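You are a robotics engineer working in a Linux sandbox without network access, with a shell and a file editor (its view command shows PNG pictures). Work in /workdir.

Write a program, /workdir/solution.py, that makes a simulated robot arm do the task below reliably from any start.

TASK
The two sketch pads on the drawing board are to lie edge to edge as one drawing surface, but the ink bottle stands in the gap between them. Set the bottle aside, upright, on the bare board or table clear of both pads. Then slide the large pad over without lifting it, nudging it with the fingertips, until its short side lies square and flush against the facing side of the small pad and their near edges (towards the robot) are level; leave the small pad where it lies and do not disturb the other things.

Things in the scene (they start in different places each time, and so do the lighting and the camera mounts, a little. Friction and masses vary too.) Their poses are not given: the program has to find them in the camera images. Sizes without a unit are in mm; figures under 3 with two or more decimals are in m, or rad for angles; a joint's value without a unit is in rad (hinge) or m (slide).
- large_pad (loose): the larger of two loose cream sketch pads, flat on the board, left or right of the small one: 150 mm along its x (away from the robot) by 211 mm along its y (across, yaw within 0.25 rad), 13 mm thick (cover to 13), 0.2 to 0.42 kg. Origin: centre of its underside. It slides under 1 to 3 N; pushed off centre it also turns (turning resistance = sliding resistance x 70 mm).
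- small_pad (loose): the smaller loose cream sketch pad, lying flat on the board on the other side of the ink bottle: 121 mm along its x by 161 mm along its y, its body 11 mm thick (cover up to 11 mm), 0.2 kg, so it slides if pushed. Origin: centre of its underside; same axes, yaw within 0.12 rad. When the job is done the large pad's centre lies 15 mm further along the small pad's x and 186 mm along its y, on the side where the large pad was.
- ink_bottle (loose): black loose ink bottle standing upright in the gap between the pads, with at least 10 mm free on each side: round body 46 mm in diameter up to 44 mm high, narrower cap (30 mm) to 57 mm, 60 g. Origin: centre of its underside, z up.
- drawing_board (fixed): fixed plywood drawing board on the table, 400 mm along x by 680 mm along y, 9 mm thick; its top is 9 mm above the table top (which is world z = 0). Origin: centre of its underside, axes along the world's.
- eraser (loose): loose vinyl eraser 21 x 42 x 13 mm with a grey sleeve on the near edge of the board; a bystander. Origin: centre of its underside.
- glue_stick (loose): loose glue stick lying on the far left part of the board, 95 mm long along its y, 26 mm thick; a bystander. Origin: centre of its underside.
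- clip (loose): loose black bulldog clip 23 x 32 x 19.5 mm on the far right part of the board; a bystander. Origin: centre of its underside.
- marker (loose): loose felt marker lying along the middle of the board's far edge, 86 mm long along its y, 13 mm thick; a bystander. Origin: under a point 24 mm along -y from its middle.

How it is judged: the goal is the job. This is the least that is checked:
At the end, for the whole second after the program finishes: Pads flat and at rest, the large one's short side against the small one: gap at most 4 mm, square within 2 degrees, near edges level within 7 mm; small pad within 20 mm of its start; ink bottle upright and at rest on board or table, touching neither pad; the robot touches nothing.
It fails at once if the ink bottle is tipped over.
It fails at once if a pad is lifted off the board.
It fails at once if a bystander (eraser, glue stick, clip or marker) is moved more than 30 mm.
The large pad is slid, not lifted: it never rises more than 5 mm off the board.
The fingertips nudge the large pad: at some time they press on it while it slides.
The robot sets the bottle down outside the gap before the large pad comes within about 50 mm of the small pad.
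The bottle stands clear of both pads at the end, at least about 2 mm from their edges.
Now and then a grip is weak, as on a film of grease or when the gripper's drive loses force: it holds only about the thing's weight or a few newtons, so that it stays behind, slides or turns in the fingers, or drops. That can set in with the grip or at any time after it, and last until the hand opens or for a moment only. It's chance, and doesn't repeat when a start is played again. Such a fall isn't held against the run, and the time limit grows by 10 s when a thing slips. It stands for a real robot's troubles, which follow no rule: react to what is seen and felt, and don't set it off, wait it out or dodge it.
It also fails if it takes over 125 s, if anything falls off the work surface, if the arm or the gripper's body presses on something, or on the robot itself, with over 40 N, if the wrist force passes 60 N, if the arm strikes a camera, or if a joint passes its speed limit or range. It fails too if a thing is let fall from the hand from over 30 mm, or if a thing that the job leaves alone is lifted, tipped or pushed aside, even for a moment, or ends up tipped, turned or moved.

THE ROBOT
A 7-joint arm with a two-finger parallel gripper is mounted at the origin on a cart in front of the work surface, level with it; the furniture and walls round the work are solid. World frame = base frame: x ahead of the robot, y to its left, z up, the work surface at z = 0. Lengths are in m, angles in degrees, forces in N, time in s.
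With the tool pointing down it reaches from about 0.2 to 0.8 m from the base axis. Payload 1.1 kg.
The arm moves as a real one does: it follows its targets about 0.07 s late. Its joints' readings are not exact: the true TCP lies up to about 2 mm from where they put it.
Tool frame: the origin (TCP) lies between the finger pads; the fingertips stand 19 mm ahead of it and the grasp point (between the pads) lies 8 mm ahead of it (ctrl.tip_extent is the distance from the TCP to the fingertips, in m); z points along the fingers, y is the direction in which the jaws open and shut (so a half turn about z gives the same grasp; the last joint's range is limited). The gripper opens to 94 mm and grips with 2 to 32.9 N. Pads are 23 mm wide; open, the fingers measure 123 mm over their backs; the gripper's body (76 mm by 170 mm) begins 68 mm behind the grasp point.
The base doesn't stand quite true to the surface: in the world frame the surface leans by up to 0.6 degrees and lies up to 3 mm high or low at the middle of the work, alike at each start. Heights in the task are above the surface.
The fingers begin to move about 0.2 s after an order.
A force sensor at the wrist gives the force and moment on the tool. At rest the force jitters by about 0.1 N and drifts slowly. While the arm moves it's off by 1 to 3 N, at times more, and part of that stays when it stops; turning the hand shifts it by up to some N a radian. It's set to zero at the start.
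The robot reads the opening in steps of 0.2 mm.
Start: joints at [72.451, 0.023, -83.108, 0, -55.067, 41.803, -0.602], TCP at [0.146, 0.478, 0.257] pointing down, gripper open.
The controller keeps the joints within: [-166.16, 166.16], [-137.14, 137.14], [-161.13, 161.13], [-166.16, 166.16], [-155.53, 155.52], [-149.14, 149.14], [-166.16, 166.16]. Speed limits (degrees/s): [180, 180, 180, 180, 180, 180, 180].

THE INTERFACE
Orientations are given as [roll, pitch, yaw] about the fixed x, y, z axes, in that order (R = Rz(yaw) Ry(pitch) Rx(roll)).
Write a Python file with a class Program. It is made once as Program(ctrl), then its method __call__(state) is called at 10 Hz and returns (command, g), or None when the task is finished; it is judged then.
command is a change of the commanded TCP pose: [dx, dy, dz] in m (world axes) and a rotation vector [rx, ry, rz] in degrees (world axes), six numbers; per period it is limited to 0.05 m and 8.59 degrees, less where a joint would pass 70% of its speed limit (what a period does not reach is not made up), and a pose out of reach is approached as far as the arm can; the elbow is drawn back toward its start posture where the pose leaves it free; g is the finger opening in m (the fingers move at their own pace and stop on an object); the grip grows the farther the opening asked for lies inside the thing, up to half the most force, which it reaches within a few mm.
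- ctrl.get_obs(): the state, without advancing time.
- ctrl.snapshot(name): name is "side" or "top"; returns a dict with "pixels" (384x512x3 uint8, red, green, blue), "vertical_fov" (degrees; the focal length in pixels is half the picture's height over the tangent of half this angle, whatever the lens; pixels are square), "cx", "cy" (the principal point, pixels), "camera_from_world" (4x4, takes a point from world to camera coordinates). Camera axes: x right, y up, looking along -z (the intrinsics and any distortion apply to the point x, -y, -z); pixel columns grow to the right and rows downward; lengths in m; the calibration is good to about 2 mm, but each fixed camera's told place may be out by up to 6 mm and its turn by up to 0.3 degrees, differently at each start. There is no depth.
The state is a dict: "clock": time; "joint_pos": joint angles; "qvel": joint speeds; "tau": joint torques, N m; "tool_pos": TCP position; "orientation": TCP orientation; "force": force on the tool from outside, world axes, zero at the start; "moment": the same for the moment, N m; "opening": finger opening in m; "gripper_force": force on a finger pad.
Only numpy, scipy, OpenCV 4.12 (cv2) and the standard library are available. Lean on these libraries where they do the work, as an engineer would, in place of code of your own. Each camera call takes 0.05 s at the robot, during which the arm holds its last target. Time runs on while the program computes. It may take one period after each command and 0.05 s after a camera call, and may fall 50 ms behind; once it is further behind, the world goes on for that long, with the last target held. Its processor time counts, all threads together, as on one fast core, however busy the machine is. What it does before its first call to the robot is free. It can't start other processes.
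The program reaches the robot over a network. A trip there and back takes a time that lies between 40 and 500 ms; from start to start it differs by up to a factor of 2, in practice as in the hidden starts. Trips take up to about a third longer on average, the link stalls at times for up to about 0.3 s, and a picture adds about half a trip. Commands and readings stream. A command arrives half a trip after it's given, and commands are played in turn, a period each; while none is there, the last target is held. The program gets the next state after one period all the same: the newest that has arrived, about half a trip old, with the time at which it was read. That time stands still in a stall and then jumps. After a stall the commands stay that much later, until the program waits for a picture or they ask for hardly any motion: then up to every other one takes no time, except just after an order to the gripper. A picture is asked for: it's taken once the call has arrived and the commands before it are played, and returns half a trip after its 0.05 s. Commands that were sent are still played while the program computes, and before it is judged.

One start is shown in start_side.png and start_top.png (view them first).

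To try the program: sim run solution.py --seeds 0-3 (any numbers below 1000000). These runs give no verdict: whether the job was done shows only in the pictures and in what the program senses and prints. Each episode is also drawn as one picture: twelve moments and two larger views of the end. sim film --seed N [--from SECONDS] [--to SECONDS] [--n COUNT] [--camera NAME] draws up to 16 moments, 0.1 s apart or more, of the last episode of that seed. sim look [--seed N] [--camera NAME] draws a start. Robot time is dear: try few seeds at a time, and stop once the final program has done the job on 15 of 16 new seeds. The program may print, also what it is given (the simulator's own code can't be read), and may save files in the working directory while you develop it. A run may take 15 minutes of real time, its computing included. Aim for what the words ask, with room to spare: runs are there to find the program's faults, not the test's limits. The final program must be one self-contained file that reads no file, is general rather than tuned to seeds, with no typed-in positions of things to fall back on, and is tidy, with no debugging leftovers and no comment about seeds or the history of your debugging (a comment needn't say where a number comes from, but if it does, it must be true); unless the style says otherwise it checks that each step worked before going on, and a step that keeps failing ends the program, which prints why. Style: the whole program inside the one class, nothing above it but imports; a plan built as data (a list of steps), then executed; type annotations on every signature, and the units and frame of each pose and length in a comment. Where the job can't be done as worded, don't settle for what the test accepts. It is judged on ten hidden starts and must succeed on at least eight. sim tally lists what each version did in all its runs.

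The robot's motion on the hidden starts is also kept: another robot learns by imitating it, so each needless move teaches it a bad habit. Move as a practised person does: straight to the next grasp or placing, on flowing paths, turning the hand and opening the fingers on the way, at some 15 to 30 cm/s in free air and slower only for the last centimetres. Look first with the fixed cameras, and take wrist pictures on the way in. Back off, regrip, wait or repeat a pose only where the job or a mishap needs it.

View /workdir/start_side.png

View /workdir/start_top.png

```bash
cd /workdir; ls -la; sim --help; sim run --help; sim look --help; nproc; python3 -V
```

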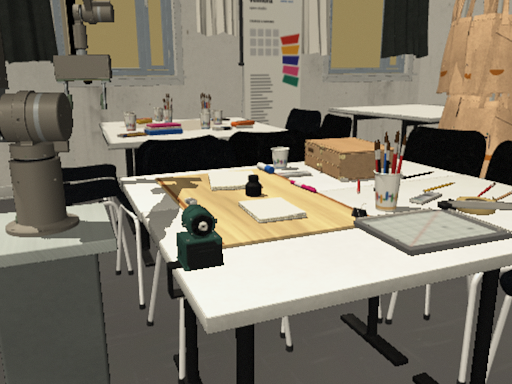

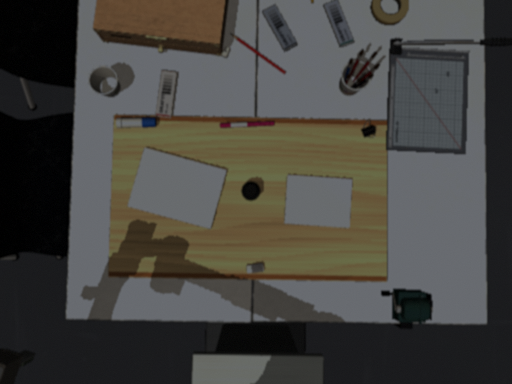

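```text
total 504
drwxr-xr-x  3 agent agent   4096 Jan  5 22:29 .
drwxr-xr-x 23 root  root    4096 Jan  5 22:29 ..
drwxr-xr-x  2 agent agent   4096 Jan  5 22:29 pics
-rw-r--r--  1 agent agent 286708 Jan  1  1970 start_side.png
-rw-r--r--  1 agent agent 213054 Jan  1  1970 start_top.png
usage: sim [-h] {run,look,film,tally} ...

positional arguments:
  {run,look,film,tally}

options:
  -h, --help            show this help message and exit
usage: sim run [-h] [--seeds SEEDS] [--film] program

positional arguments:
  program

options:
  -h, --help     show this help message and exit
  --seeds SEEDS
  --film
usage: sim look [-h] [--seed SEED] [--camera CAMERA]

options:
  -h, --help       show this help message and exit
  --seed SEED
  --camera CAMERA
4
Python 3.13.15
```

```bash
cd /workdir; mkdir -p data; cat > probe.py <<'E'
import numpy as np, pickle, time, os
class Program:
    def __init__(s, ctrl):
        s.c=ctrl
    def __call__(s, st):
        d={n:s.c.snapshot(n) for n in ("top","side")}
        d['top2']=s.c.snapshot('top')
        d['st']=st
        k=int(d['top']['pixels'].sum())
        pickle.dump(d,open(f'/workdir/data/p{k}.pkl','wb'))
        print(k,st,s.c.get_obs()['clock'],s.c.tip_extent,[a for a in dir(s.c) if a[0]!='_'])
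        for n in ('top','side'): print({a:b for a,b in d[n].items() if a!='pixels'})
        return None
E
sim run probe.py --seeds 0-7; ls data pics; sim look --seed 9 --camera top
```

```text
seed 0: ran (2.23 s)
  peaks (forces smoothed over 0.04 s; joint_speed as a share of its limit): {'wrist_N': 0.04, 'joint_speed': 0.0}
  printed:
    46796883 {'clock': 0.0, 'joint_pos': array([ 7.24495522e+01,  5.60298292e-02, -8.31648000e+01,  5.17024474e-03,
           -5.50797101e+01,  4.18010258e+01, -6.00285373e-01]), 'qvel': array([-0.11547339, -0.04900131, -0.12163976, -0.02559227,  0.11120578,
            0.23257409,  0.01661787]), 'tau': array([ 1.00107530e-01, -2.05709091e+01,  2.05634349e+01, -4.14474923e-01,
            1.32971660e+00,  9.47041846e-03,  7.90151739e-03]), 'tool_pos': array([0.1455961 , 0.47791461, 0.25668658]), 'orientation': array([ 1.79993802e+02, -1.01506325e-01, -1.06949542e+02]), 'force': array([0., 0., 0.]), 'moment': array([-0.00253442, -0.00163936, -0.00381217]), 'gripper_force': 0.0, 'opening': 0.09405} 0.85 0.019 ['PlanningError', 'get_obs', 'snapshot', 'tip_extent']
    {'vertical_fov': 38.20397030334295, 'cx': 257.4160316768183, 'cy': 186.93128404131917, 'camera_from_world': array([[ 0.00269711, -0.99998667, -0.00440244,  0.04340248],
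           [ 0.99743483,  0.00237527,  0.07154096, -0.55901454],
           [-0.07152955, -0.0045841 ,  0.99742795, -1.31289684],
           [ 0.        ,  0.        ,  0.        ,  1.        ]])}
    {'vertical_fov': 45.338066453072415, 'cx': 252.8747071259087, 'cy': 188.9608013366715, 'camera_from_world': array([[ 0.91735232, -0.39766901, -0.01800223, -0.48908187],
           [ 0.10550797,  0.1992848 ,  0.97424516, -0.09966209],
           [-0.38383954, -0.89562544,  0.22477163, -1.09714045],
           [ 0.        ,  0.        ,  0.        ,  1.        ]])}
seed 1: ran (2.75 s)
  peaks (forces smoothed over 0.04 s; joint_speed as a share of its limit): {'wrist_N': 0.04, 'joint_speed': 0.0}
  printed:
    45336838 {'clock': 0.0, 'joint_pos': array([ 7.24503950e+01,  5.68021882e-02, -8.31659753e+01,  4.33135797e-03,
           -5.50794721e+01,  4.18032550e+01, -6.01951171e-01]), 'qvel': array([-0.09649031, -0.00079109,  0.12603135,  0.08671068,  0.12750098,
            0.1340371 ,  0.05380918]), 'tau': array([ 1.01272755e-01, -2.05622387e+01,  2.05676031e+01, -4.04153804e-01,
            1.33744006e+00,  1.28004525e-02,  7.76576253e-03]), 'tool_pos': array([0.14558956, 0.47789996, 0.25667004]), 'orientation': array([ 1.79994591e+02, -1.05453468e-01, -1.06947134e+02]), 'force': array([0., 0., 0.]), 'moment': array([ 0.00376188, -0.00860702,  0.00254647]), 'gripper_force': 0.0, 'opening': 0.09405} 1.3083 0.019 ['PlanningError', 'get_obs', 'snapshot', 'tip_extent']
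    {'vertical_fov': 38.20397030334295, 'cx': 257.4160316768183, 'cy': 186.93128404131917, 'camera_from_world': array([[-1.93279073e-02, -9.99813146e-01, -3.22912270e-04,
             3.74325057e-02],
           [ 9.98709391e-01, -1.93217402e-02,  4.69704342e-02,
            -5.25406009e-01],
           [-4.69678968e-02,  5.85344681e-04,  9.98896228e-01,
            -1.32192311e+00],
           [ 0.00000000e+00,  0.00000000e+00,  0.00000000e+00,
             1.00000000e+00]])}
    {'vertical_fov': 45.338066453072415, 'cx': 252.8747071259087, 'cy': 188.9608013366715, 'camera_from_world': array([[ 0.92176001, -0.38772067, -0.00558267, -0.49592606],
           [ 0.10485868,  0.23537663,  0.96623108, -0.0807301 ],
           [-0.37331373, -0.89121856,  0.25761665, -1.09863802],
           [ 0.        ,  0.        ,  0.        ,  1.        ]])}
seed 2: ran (2.89 s)
  peaks (forces smoothed over 0.04 s; joint_speed as a share of its limit): {'wrist_N': 0.04, 'joint_speed': 0.0}
  printed:
    45261484 {'clock': 0.0, 'joint_pos': array([ 7.24515293e+01,  5.68310348e-02, -8.31654332e+01,  5.09165400e-03,
           -5.50803890e+01,  4.18039311e+01, -6.01389514e-01]), 'qvel': array([ 0.09526473,  0.05100356,  0.06366665, -0.12023154,  0.11147572,
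            0.06779945,  0.01368129]), 'tau': array([ 9.99511129e-02, -2.05701971e+01,  2.05546445e+01, -4.14569497e-01,
            1.33209194e+00,  1.00588649e-02, -1.47687141e-03]), 'tool_pos': array([0.14557346, 0.47789846, 0.25667315]), 'orientation': array([ 1.79993825e+02, -1.06525383e-01, -1.06946470e+02]), 'force': array([0., 0., 0.]), 'moment': array([ 0.00094742,  0.00494274, -0.002692  ]), 'gripper_force': 0.0, 'opening': 0.09405} 1.425 0.019 ['PlanningError', 'get_obs', 'snapshot', 'tip_extent']
    {'vertical_fov': 38.20397030334295, 'cx': 257.4160316768183, 'cy': 186.93128404131917, 'camera_from_world': array([[-0.02935636, -0.99950983, -0.01087701,  0.04847847],
           [ 0.99718096, -0.03003623,  0.06876019, -0.54200409],
           [-0.06905319, -0.0088278 ,  0.99757392, -1.33932592],
           [ 0.        ,  0.        ,  0.        ,  1.        ]])}
    {'vertical_fov': 45.338066453072415, 'cx': 252.8747071259087, 'cy': 188.9608013366715, 'camera_from_world': array([[ 0.92303117, -0.38450054, -0.01314501, -0.4962952 ],
           [ 0.0978563 ,  0.20159585,  0.97456824, -0.11696674],
           [-0.37207203, -0.90084319,  0.22370506, -1.09917364],
           [ 0.        ,  0.        ,  0.        ,  1.        ]])}
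seed 3: ran (2.64 s)
  peaks (forces smoothed over 0.04 s; joint_speed as a share of its limit): {'wrist_N': 0.04, 'joint_speed': 0.0}
  printed:
    46511937 {'clock': 0.0, 'joint_pos': array([ 7.24507120e+01,  5.66793938e-02, -8.31662750e+01,  4.99587897e-03,
           -5.50783378e+01,  4.18028109e+01, -6.01123765e-01]), 'qvel': array([ 0.02750305,  0.07662411, -0.03974733, -0.09000651,  0.04858288,
           -0.0434864 , -0.0032476 ]), 'tau': array([ 1.08753810e-01, -2.05664946e+01,  2.05591712e+01, -4.22487747e-01,
            1.33186653e+00,  1.50913721e-02,  9.57530830e-03]), 'tool_pos': array([0.1455851 , 0.47790954, 0.25667004]), 'orientation': array([ 1.79993947e+02, -1.04045272e-01, -1.06947565e+02]), 'force': array([0., 0., 0.]), 'moment': array([-0.0025037 , -0.00348059, -0.00532243]), 'gripper_force': 0.0, 'opening': 0.09405} 1.2083 0.019 ['PlanningError', 'get_obs', 'snapshot', 'tip_extent']
    {'vertical_fov': 38.20397030334295, 'cx': 257.4160316768183, 'cy': 186.93128404131917, 'camera_from_world': array([[-0.01246889, -0.99988032, -0.00915827,  0.03828416],
           [ 0.99841908, -0.01295164,  0.05469557, -0.53858328],
           [-0.05480764, -0.0084618 ,  0.99846108, -1.34115897],
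           [ 0.        ,  0.        ,  0.        ,  1.        ]])}
    {'vertical_fov': 45.338066453072415, 'cx': 252.8747071259087, 'cy': 188.9608013366715, 'camera_from_world': array([[ 0.9212234 , -0.38752297,  0.03425481, -0.49604982],
           [ 0.06382329,  0.23740301,  0.96931233, -0.06616873],
           [-0.38376299, -0.89076695,  0.2434342 , -1.10392882],
           [ 0.        ,  0.        ,  0.        ,  1.        ]])}
seed 4: ran (2.26 s)
  peaks (forces smoothed over 0.04 s; joint_speed as a share of its limit): {'wrist_N': 0.04, 'joint_speed': 0.0}
  printed:
    47999399 {'clock': 0.0, 'joint_pos': array([ 7.24505936e+01,  5.68376695e-02, -8.31656712e+01,  5.67164422e-03,
           -5.50792963e+01,  4.18027534e+01, -6.02952625e-01]), 'qvel': array([-0.02319146, -0.05288535, -0.07372602,  0.00502371,  0.09837092,
            0.00949598, -0.00358418]), 'tau': array([ 1.03062630e-01, -2.05772141e+01,  2.05560028e+01, -4.12979450e-01,
            1.32792226e+00,  2.14732462e-02, -3.57727032e-03]), 'tool_pos': array([0.14558108, 0.47790818, 0.2566725 ]), 'orientation': array([ 1.79993268e+02, -1.04493519e-01, -1.06945773e+02]), 'force': array([0., 0., 0.]), 'moment': array([ 0.00988597, -0.00710052,  0.0106164 ]), 'gripper_force': 0.0, 'opening': 0.09405} 0.875 0.019 ['PlanningError', 'get_obs', 'snapshot', 'tip_extent']
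    {'vertical_fov': 38.20397030334295, 'cx': 257.4160316768183, 'cy': 186.93128404131917, 'camera_from_world': array([[-3.29515409e-02, -9.99456936e-01,  1.67787461e-04,
             4.13766509e-02],
           [ 9.96741034e-01, -3.28496304e-02,  7.36764123e-02,
            -5.62055148e-01],
           [-7.36308896e-02,  2.59499196e-03,  9.97282186e-01,
            -1.30389916e+00],
           [ 0.00000000e+00,  0.00000000e+00,  0.00000000e+00,
             1.00000000e+00]])}
    {'vertical_fov': 45.338066453072415, 'cx': 252.8747071259087, 'cy': 188.9608013366715, 'camera_from_world': array([[ 0.91781723, -0.39616117,  0.02584299, -0.50611947],
           [ 0.07017646,  0.22596443,  0.97160452, -0.09156558],
           [-0.39075158, -0.8899418 ,  0.23519524, -1.09144643],
           [ 0.        ,  0.        ,  0.        ,  1.        ]])}
seed 5: ran (2.94 s)
  peaks (forces smoothed over 0.04 s; joint_speed as a share of its limit): {'wrist_N': 0.04, 'joint_speed': 0.0}
  printed:
    44904688 {'clock': 0.0, 'joint_pos': array([ 7.24507755e+01,  5.59440434e-02, -8.31658904e+01,  3.71066756e-03,
           -5.50791362e+01,  4.18016945e+01, -6.03207882e-01]), 'qvel': array([-0.04933075, -0.11031029,  0.02534656, -0.02761593,  0.10580372,
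           -0.12822688, -0.07884926]), 'tau': array([ 1.06679025e-01, -2.05793200e+01,  2.05639493e+01, -4.26478673e-01,
            1.32635767e+00,  7.90558967e-03,  1.14397691e-02]), 'tool_pos': array([0.14559336, 0.4779094 , 0.25667879]), 'orientation': array([ 1.79995235e+02, -1.02620573e-01, -1.06945571e+02]), 'force': array([0., 0., 0.]), 'moment': array([-0.00083548,  0.00223631,  0.00358483]), 'gripper_force': 0.0, 'opening': 0.09405} 1.4667 0.019 ['PlanningError', 'get_obs', 'snapshot', 'tip_extent']
    {'vertical_fov': 38.20397030334295, 'cx': 257.4160316768183, 'cy': 186.93128404131917, 'camera_from_world': array([[-0.01986481, -0.99979595, -0.0036675 ,  0.04004185],
           [ 0.99661997, -0.0200939 ,  0.07965469, -0.54700685],
           [-0.07971213, -0.00207278,  0.99681577, -1.33209357],
           [ 0.        ,  0.        ,  0.        ,  1.        ]])}
    {'vertical_fov': 45.338066453072415, 'cx': 252.8747071259087, 'cy': 188.9608013366715, 'camera_from_world': array([[ 0.9302859 , -0.36651351, -0.01536181, -0.4826708 ],
           [ 0.09818702,  0.20843294,  0.97309559, -0.09913206],
           [-0.35345078, -0.90676544,  0.22988909, -1.10973844],
           [ 0.        ,  0.        ,  0.        ,  1.        ]])}
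seed 6: ran (2.78 s)
  peaks (forces smoothed over 0.04 s; joint_speed as a share of its limit): {'wrist_N': 0.04, 'joint_speed': 0.0}
  printed:
    40897502 {'clock': 0.0, 'joint_pos': array([ 7.24494765e+01,  5.58056196e-02, -8.31659208e+01,  4.63432257e-03,
           -5.50806691e+01,  4.18037856e+01, -6.01749714e-01]), 'qvel': array([ 0.02289958, -0.06304783, -0.05555477,  0.01462581,  0.07500447,
            0.00156485,  0.0087095 ]), 'tau': array([ 1.10415535e-01, -2.05626880e+01,  2.05638050e+01, -4.12919539e-01,
            1.32252645e+00,  1.45031871e-02,  1.71227099e-03]), 'tool_pos': array([0.14559228, 0.47788861, 0.25667749]), 'orientation': array([ 1.79994283e+02, -1.06126903e-01, -1.06948217e+02]), 'force': array([0., 0., 0.]), 'moment': array([0.00434927, 0.00158275, 0.00201722]), 'gripper_force': 0.0, 'opening': 0.09405} 1.3333 0.019 ['PlanningError', 'get_obs', 'snapshot', 'tip_extent']
    {'vertical_fov': 38.20397030334295, 'cx': 257.4160316768183, 'cy': 186.93128404131917, 'camera_from_world': array([[ 0.02393281, -0.99967371, -0.00892767,  0.00909126],
           [ 0.99749971,  0.02328487,  0.06672433, -0.53817318],
           [-0.06649468, -0.01050224,  0.99773151, -1.3394649 ],
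           [ 0.        ,  0.        ,  0.        ,  1.        ]])}
    {'vertical_fov': 45.338066453072415, 'cx': 252.8747071259087, 'cy': 188.9608013366715, 'camera_from_world': array([[ 0.92320025, -0.38416564,  0.01086593, -0.48806556],
           [ 0.0828912 ,  0.22664689,  0.97044332, -0.08839891],
           [-0.37527371, -0.89501282,  0.24108441, -1.11171634],
           [ 0.        ,  0.        ,  0.        ,  1.        ]])}
seed 7: ran (2.57 s)
  peaks (forces smoothed over 0.04 s; joint_speed as a share of its limit): {'wrist_N': 0.04, 'joint_speed': 0.0}
  printed:
    41142942 {'clock': 0.0, 'joint_pos': array([ 7.24497853e+01,  5.68664134e-02, -8.31661004e+01,  3.38702264e-03,
           -5.50792895e+01,  4.18019674e+01, -6.01794013e-01]), 'qvel': array([ 0.02021815,  0.01615676,  0.09240187, -0.09999017,  0.09641973,
            0.0862864 , -0.05219692]), 'tau': array([ 1.17898293e-01, -2.05762092e+01,  2.05493848e+01, -4.04896013e-01,
            1.32728477e+00,  1.48874319e-04,  8.53877211e-03]), 'tool_pos': array([0.14560262, 0.47790296, 0.25666873]), 'orientation': array([ 1.79995542e+02, -1.04182584e-01, -1.06948014e+02]), 'force': array([0., 0., 0.]), 'moment': array([-0.00530904,  0.00355539,  0.00963177]), 'gripper_force': 0.0, 'opening': 0.09405} 1.15 0.019 ['PlanningError', 'get_obs', 'snapshot', 'tip_extent']
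    {'vertical_fov': 38.20397030334295, 'cx': 257.4160316768183, 'cy': 186.93128404131917, 'camera_from_world': array([[-0.01598618, -0.99966083,  0.02055888,  0.01682007],
           [ 0.99845506, -0.01486581,  0.0535398 , -0.53528762],
           [-0.05321602,  0.02138301,  0.99835406, -1.31579153],
           [ 0.        ,  0.        ,  0.        ,  1.        ]])}
    {'vertical_fov': 45.338066453072415, 'cx': 252.8747071259087, 'cy': 188.9608013366715, 'camera_from_world': array([[ 0.92533656, -0.37825251,  0.02602454, -0.49039432],
           [ 0.05777827,  0.20851777,  0.97631041, -0.07829796],
           [-0.37471845, -0.90191207,  0.21480389, -1.11659823],
           [ 0.        ,  0.        ,  0.        ,  1.        ]])}
8 run
data:
p40897502.pkl
p41142942.pkl
p44904688.pkl
p45261484.pkl
p45336838.pkl
p46511937.pkl
p46796883.pkl
p47999399.pkl

pics:
picture: /workdir/pics/look_1.png
```

```bash
cd /workdir; i=0; for k in 46796883 45336838 45261484 46511937 47999399 44904688 40897502 41142942; do mv data/p$k.pkl data/s$i.pkl; i=$((i+1)); done
cat > v.py <<'E'
import pickle,cv2,numpy as np
D=[pickle.load(open(f'data/s{i}.pkl','rb')) for i in range(8)]
T=[cv2.resize(d['top']['pixels'][90:310,85:415,::-1],None,fx=2.4,fy=2.4,interpolation=cv2.INTER_CUBIC) for d in D]
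cv2.imwrite('a.png',np.vstack([np.hstack(T[i:i+2]) for i in range(0,8,2)]))
a=cv2.resize(D[0]['top']['pixels'][130:245,115:365,::-1],None,fx=6,fy=6,interpolation=cv2.INTER_NEAREST)
b=cv2.resize(D[0]['side']['pixels'][145:260,130:380,::-1],None,fx=6,fy=6,interpolation=cv2.INTER_CUBIC)
cv2.imwrite('b.png',np.vstack([cv2.convertScaleAbs(a,alpha=1.7),b]))
E
python3 v.py
```

View /workdir/a.png

View /workdir/b.png

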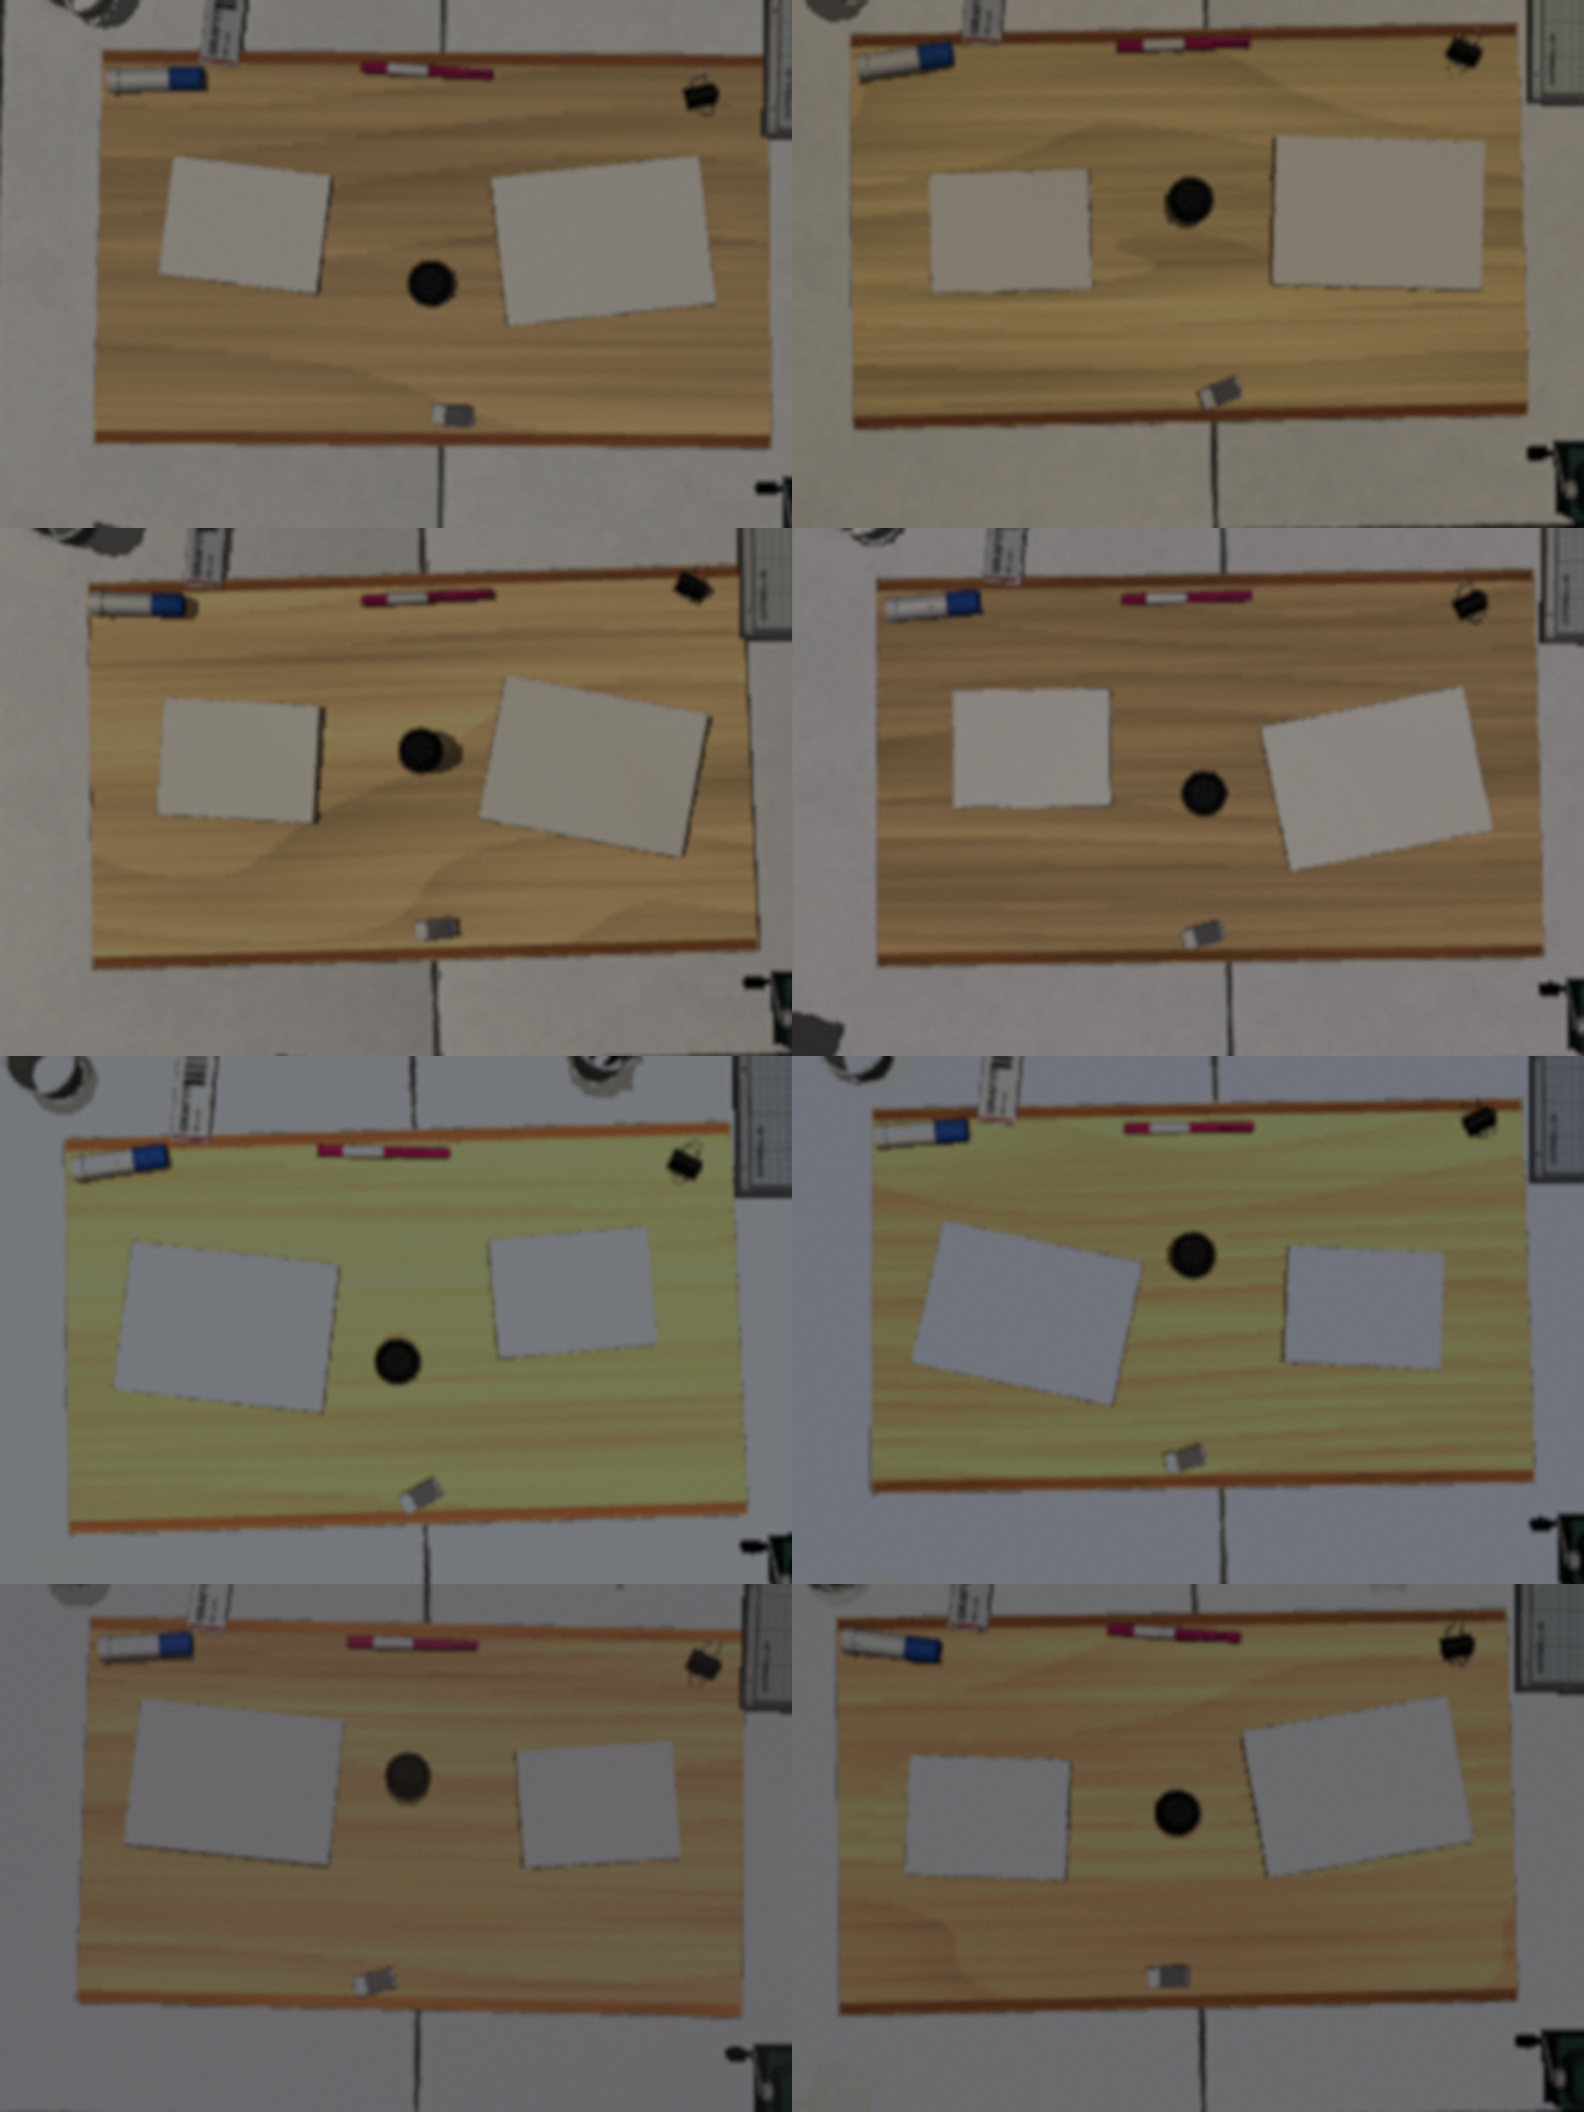

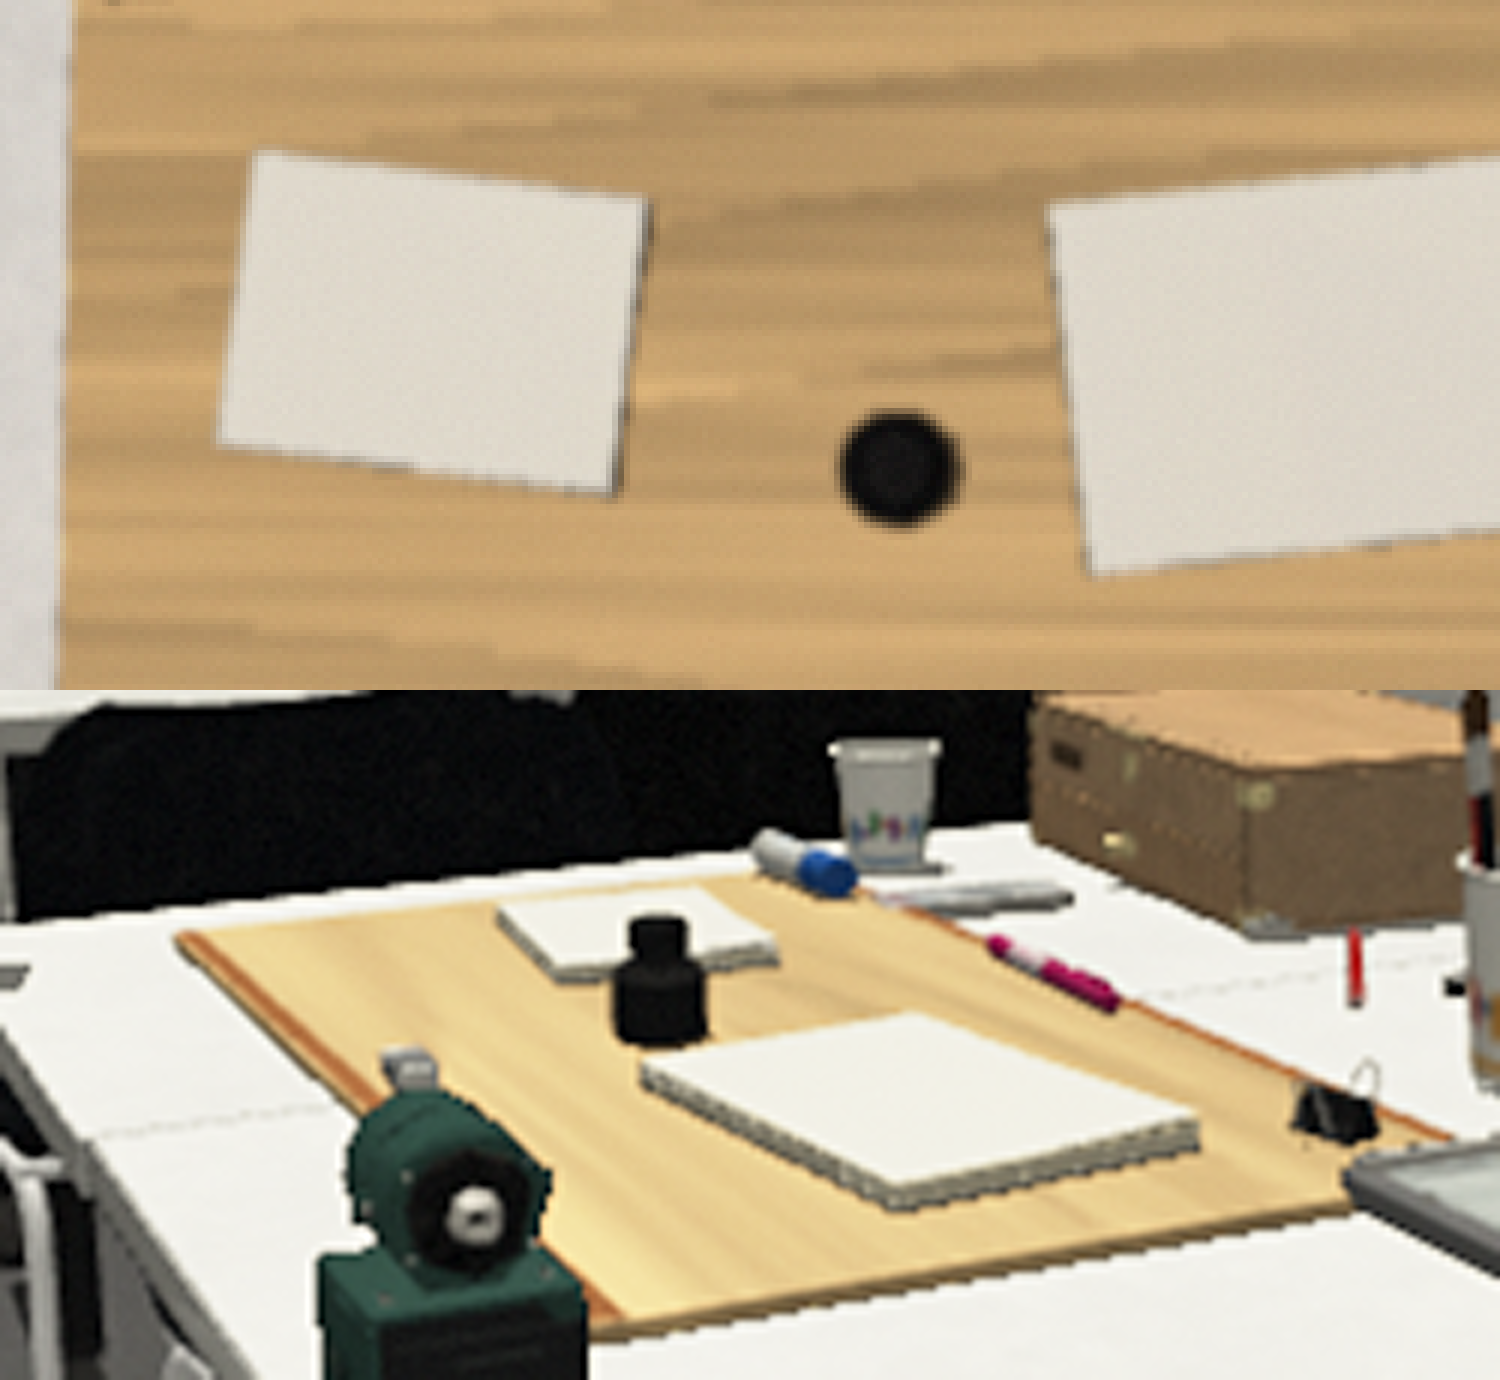

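```bash
cd /workdir; cat > v2.py <<'E'
import pickle,cv2,numpy as np
np.set_printoptions(precision=1,suppress=True,linewidth=200)
def proj(c,P):
    q=P@c['camera_from_world'][:3,:3].T+c['camera_from_world'][:3,3]; f=192/np.tan(np.radians(c['vertical_fov'])/2)
    return np.stack([c['cx']-f*q[...,0]/q[...,2],c['cy']+f*q[...,1]/q[...,2]],-1).astype('f4')
def rect(c,z):
    X,Y=np.mgrid[0:.9:.001,-.55:.55:.001]
    return cv2.remap(c['pixels'].astype('f4'),proj(c,np.stack([X,Y,X*0+z],-1)),None,cv2.INTER_LINEAR)
out=[]
for i in range(8):
    d=pickle.load(open(f'data/s{i}.pkl','rb')); r=rect(d['top'],.009)
    ch=(r[...,2]+1)/(r[...,:2].mean(-1)+1)
    w=((ch<.8)&(r.mean(-1)>30)).astype('u1'); n,l,s,_=cv2.connectedComponentsWithStats(w); k=1+s[1:,4].argmax()
    b=cv2.minAreaRect(np.argwhere(l==k).astype('f4'))
    g=rect(d['top'],0).mean(-1)
    e=np.diff(g[:200,450:500].mean(1)); e2=np.diff(g[20:45].mean(0))
    print(i,'board',np.array(b[0])-[0,550],np.array(b[1]),round(b[2],2),'cart',e[20:100].argmin()+20,e2[300:800].argmax()-250,e2[300:800].argmin()-250,'table',e[100:].argmax()+100, 'chroma',np.percentile(ch[l==k],[5,50,95])*100,np.median(ch[400:550,300:750][ch[400:550,300:750]>.8]).round(2))
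    out.append(cv2.resize(np.clip((ch-.4)*350,0,255),None,fx=.45,fy=.45)[::-1,::-1])
cv2.imwrite('a.png',np.vstack([np.hstack(out[i:i+4]) for i in (0,4)]))
E
python3 v2.py
```

View /workdir/a.png

```text
0 board [546.   26.7] [678.4 400. ] 89.72 cart 20 -250 -250 table 107 chroma [52.2 62.  65.3] 0.92
1 board [536.5  47. ] [401. 678.] -0.0 cart 84 -250 -250 table 174 chroma [50.5 58.2 64.8] 0.87
2 board [540.1  28.2] [680.9 402. ] 89.73 cart 99 -250 -250 table 132 chroma [52.3 60.7 64.6] 0.91
3 board [534.5  31.5] [677. 399.] 90.0 cart 70 -250 -250 table 114 chroma [53.2 61.9 64.9] 0.94
4 board [528.6  35.8] [674.4 397. ] 89.7 cart 99 -250 -250 table 180 chroma [51.9 65.9 71.5] 1.05
5 board [545.   36.8] [673.4 398. ] 89.85 cart 76 -250 -250 table 179 chroma [51.4 64.5 68.9] 1.09
6 board [541.5  24.6] [399.  677.9] 0.19 cart 90 -250 -250 table 164 chroma [55.1 66.5 69.9] 1.02
7 board [544.5  39. ] [676. 399.] 90.0 cart 94 -250 -250 table 104 chroma [52.2 63.3 67.8] 1.03
[ WARN:0@1.900] global loadsave.cpp:1063 imwrite_ Unsupported depth image for selected encoder is fallbacked to CV_8U.
```

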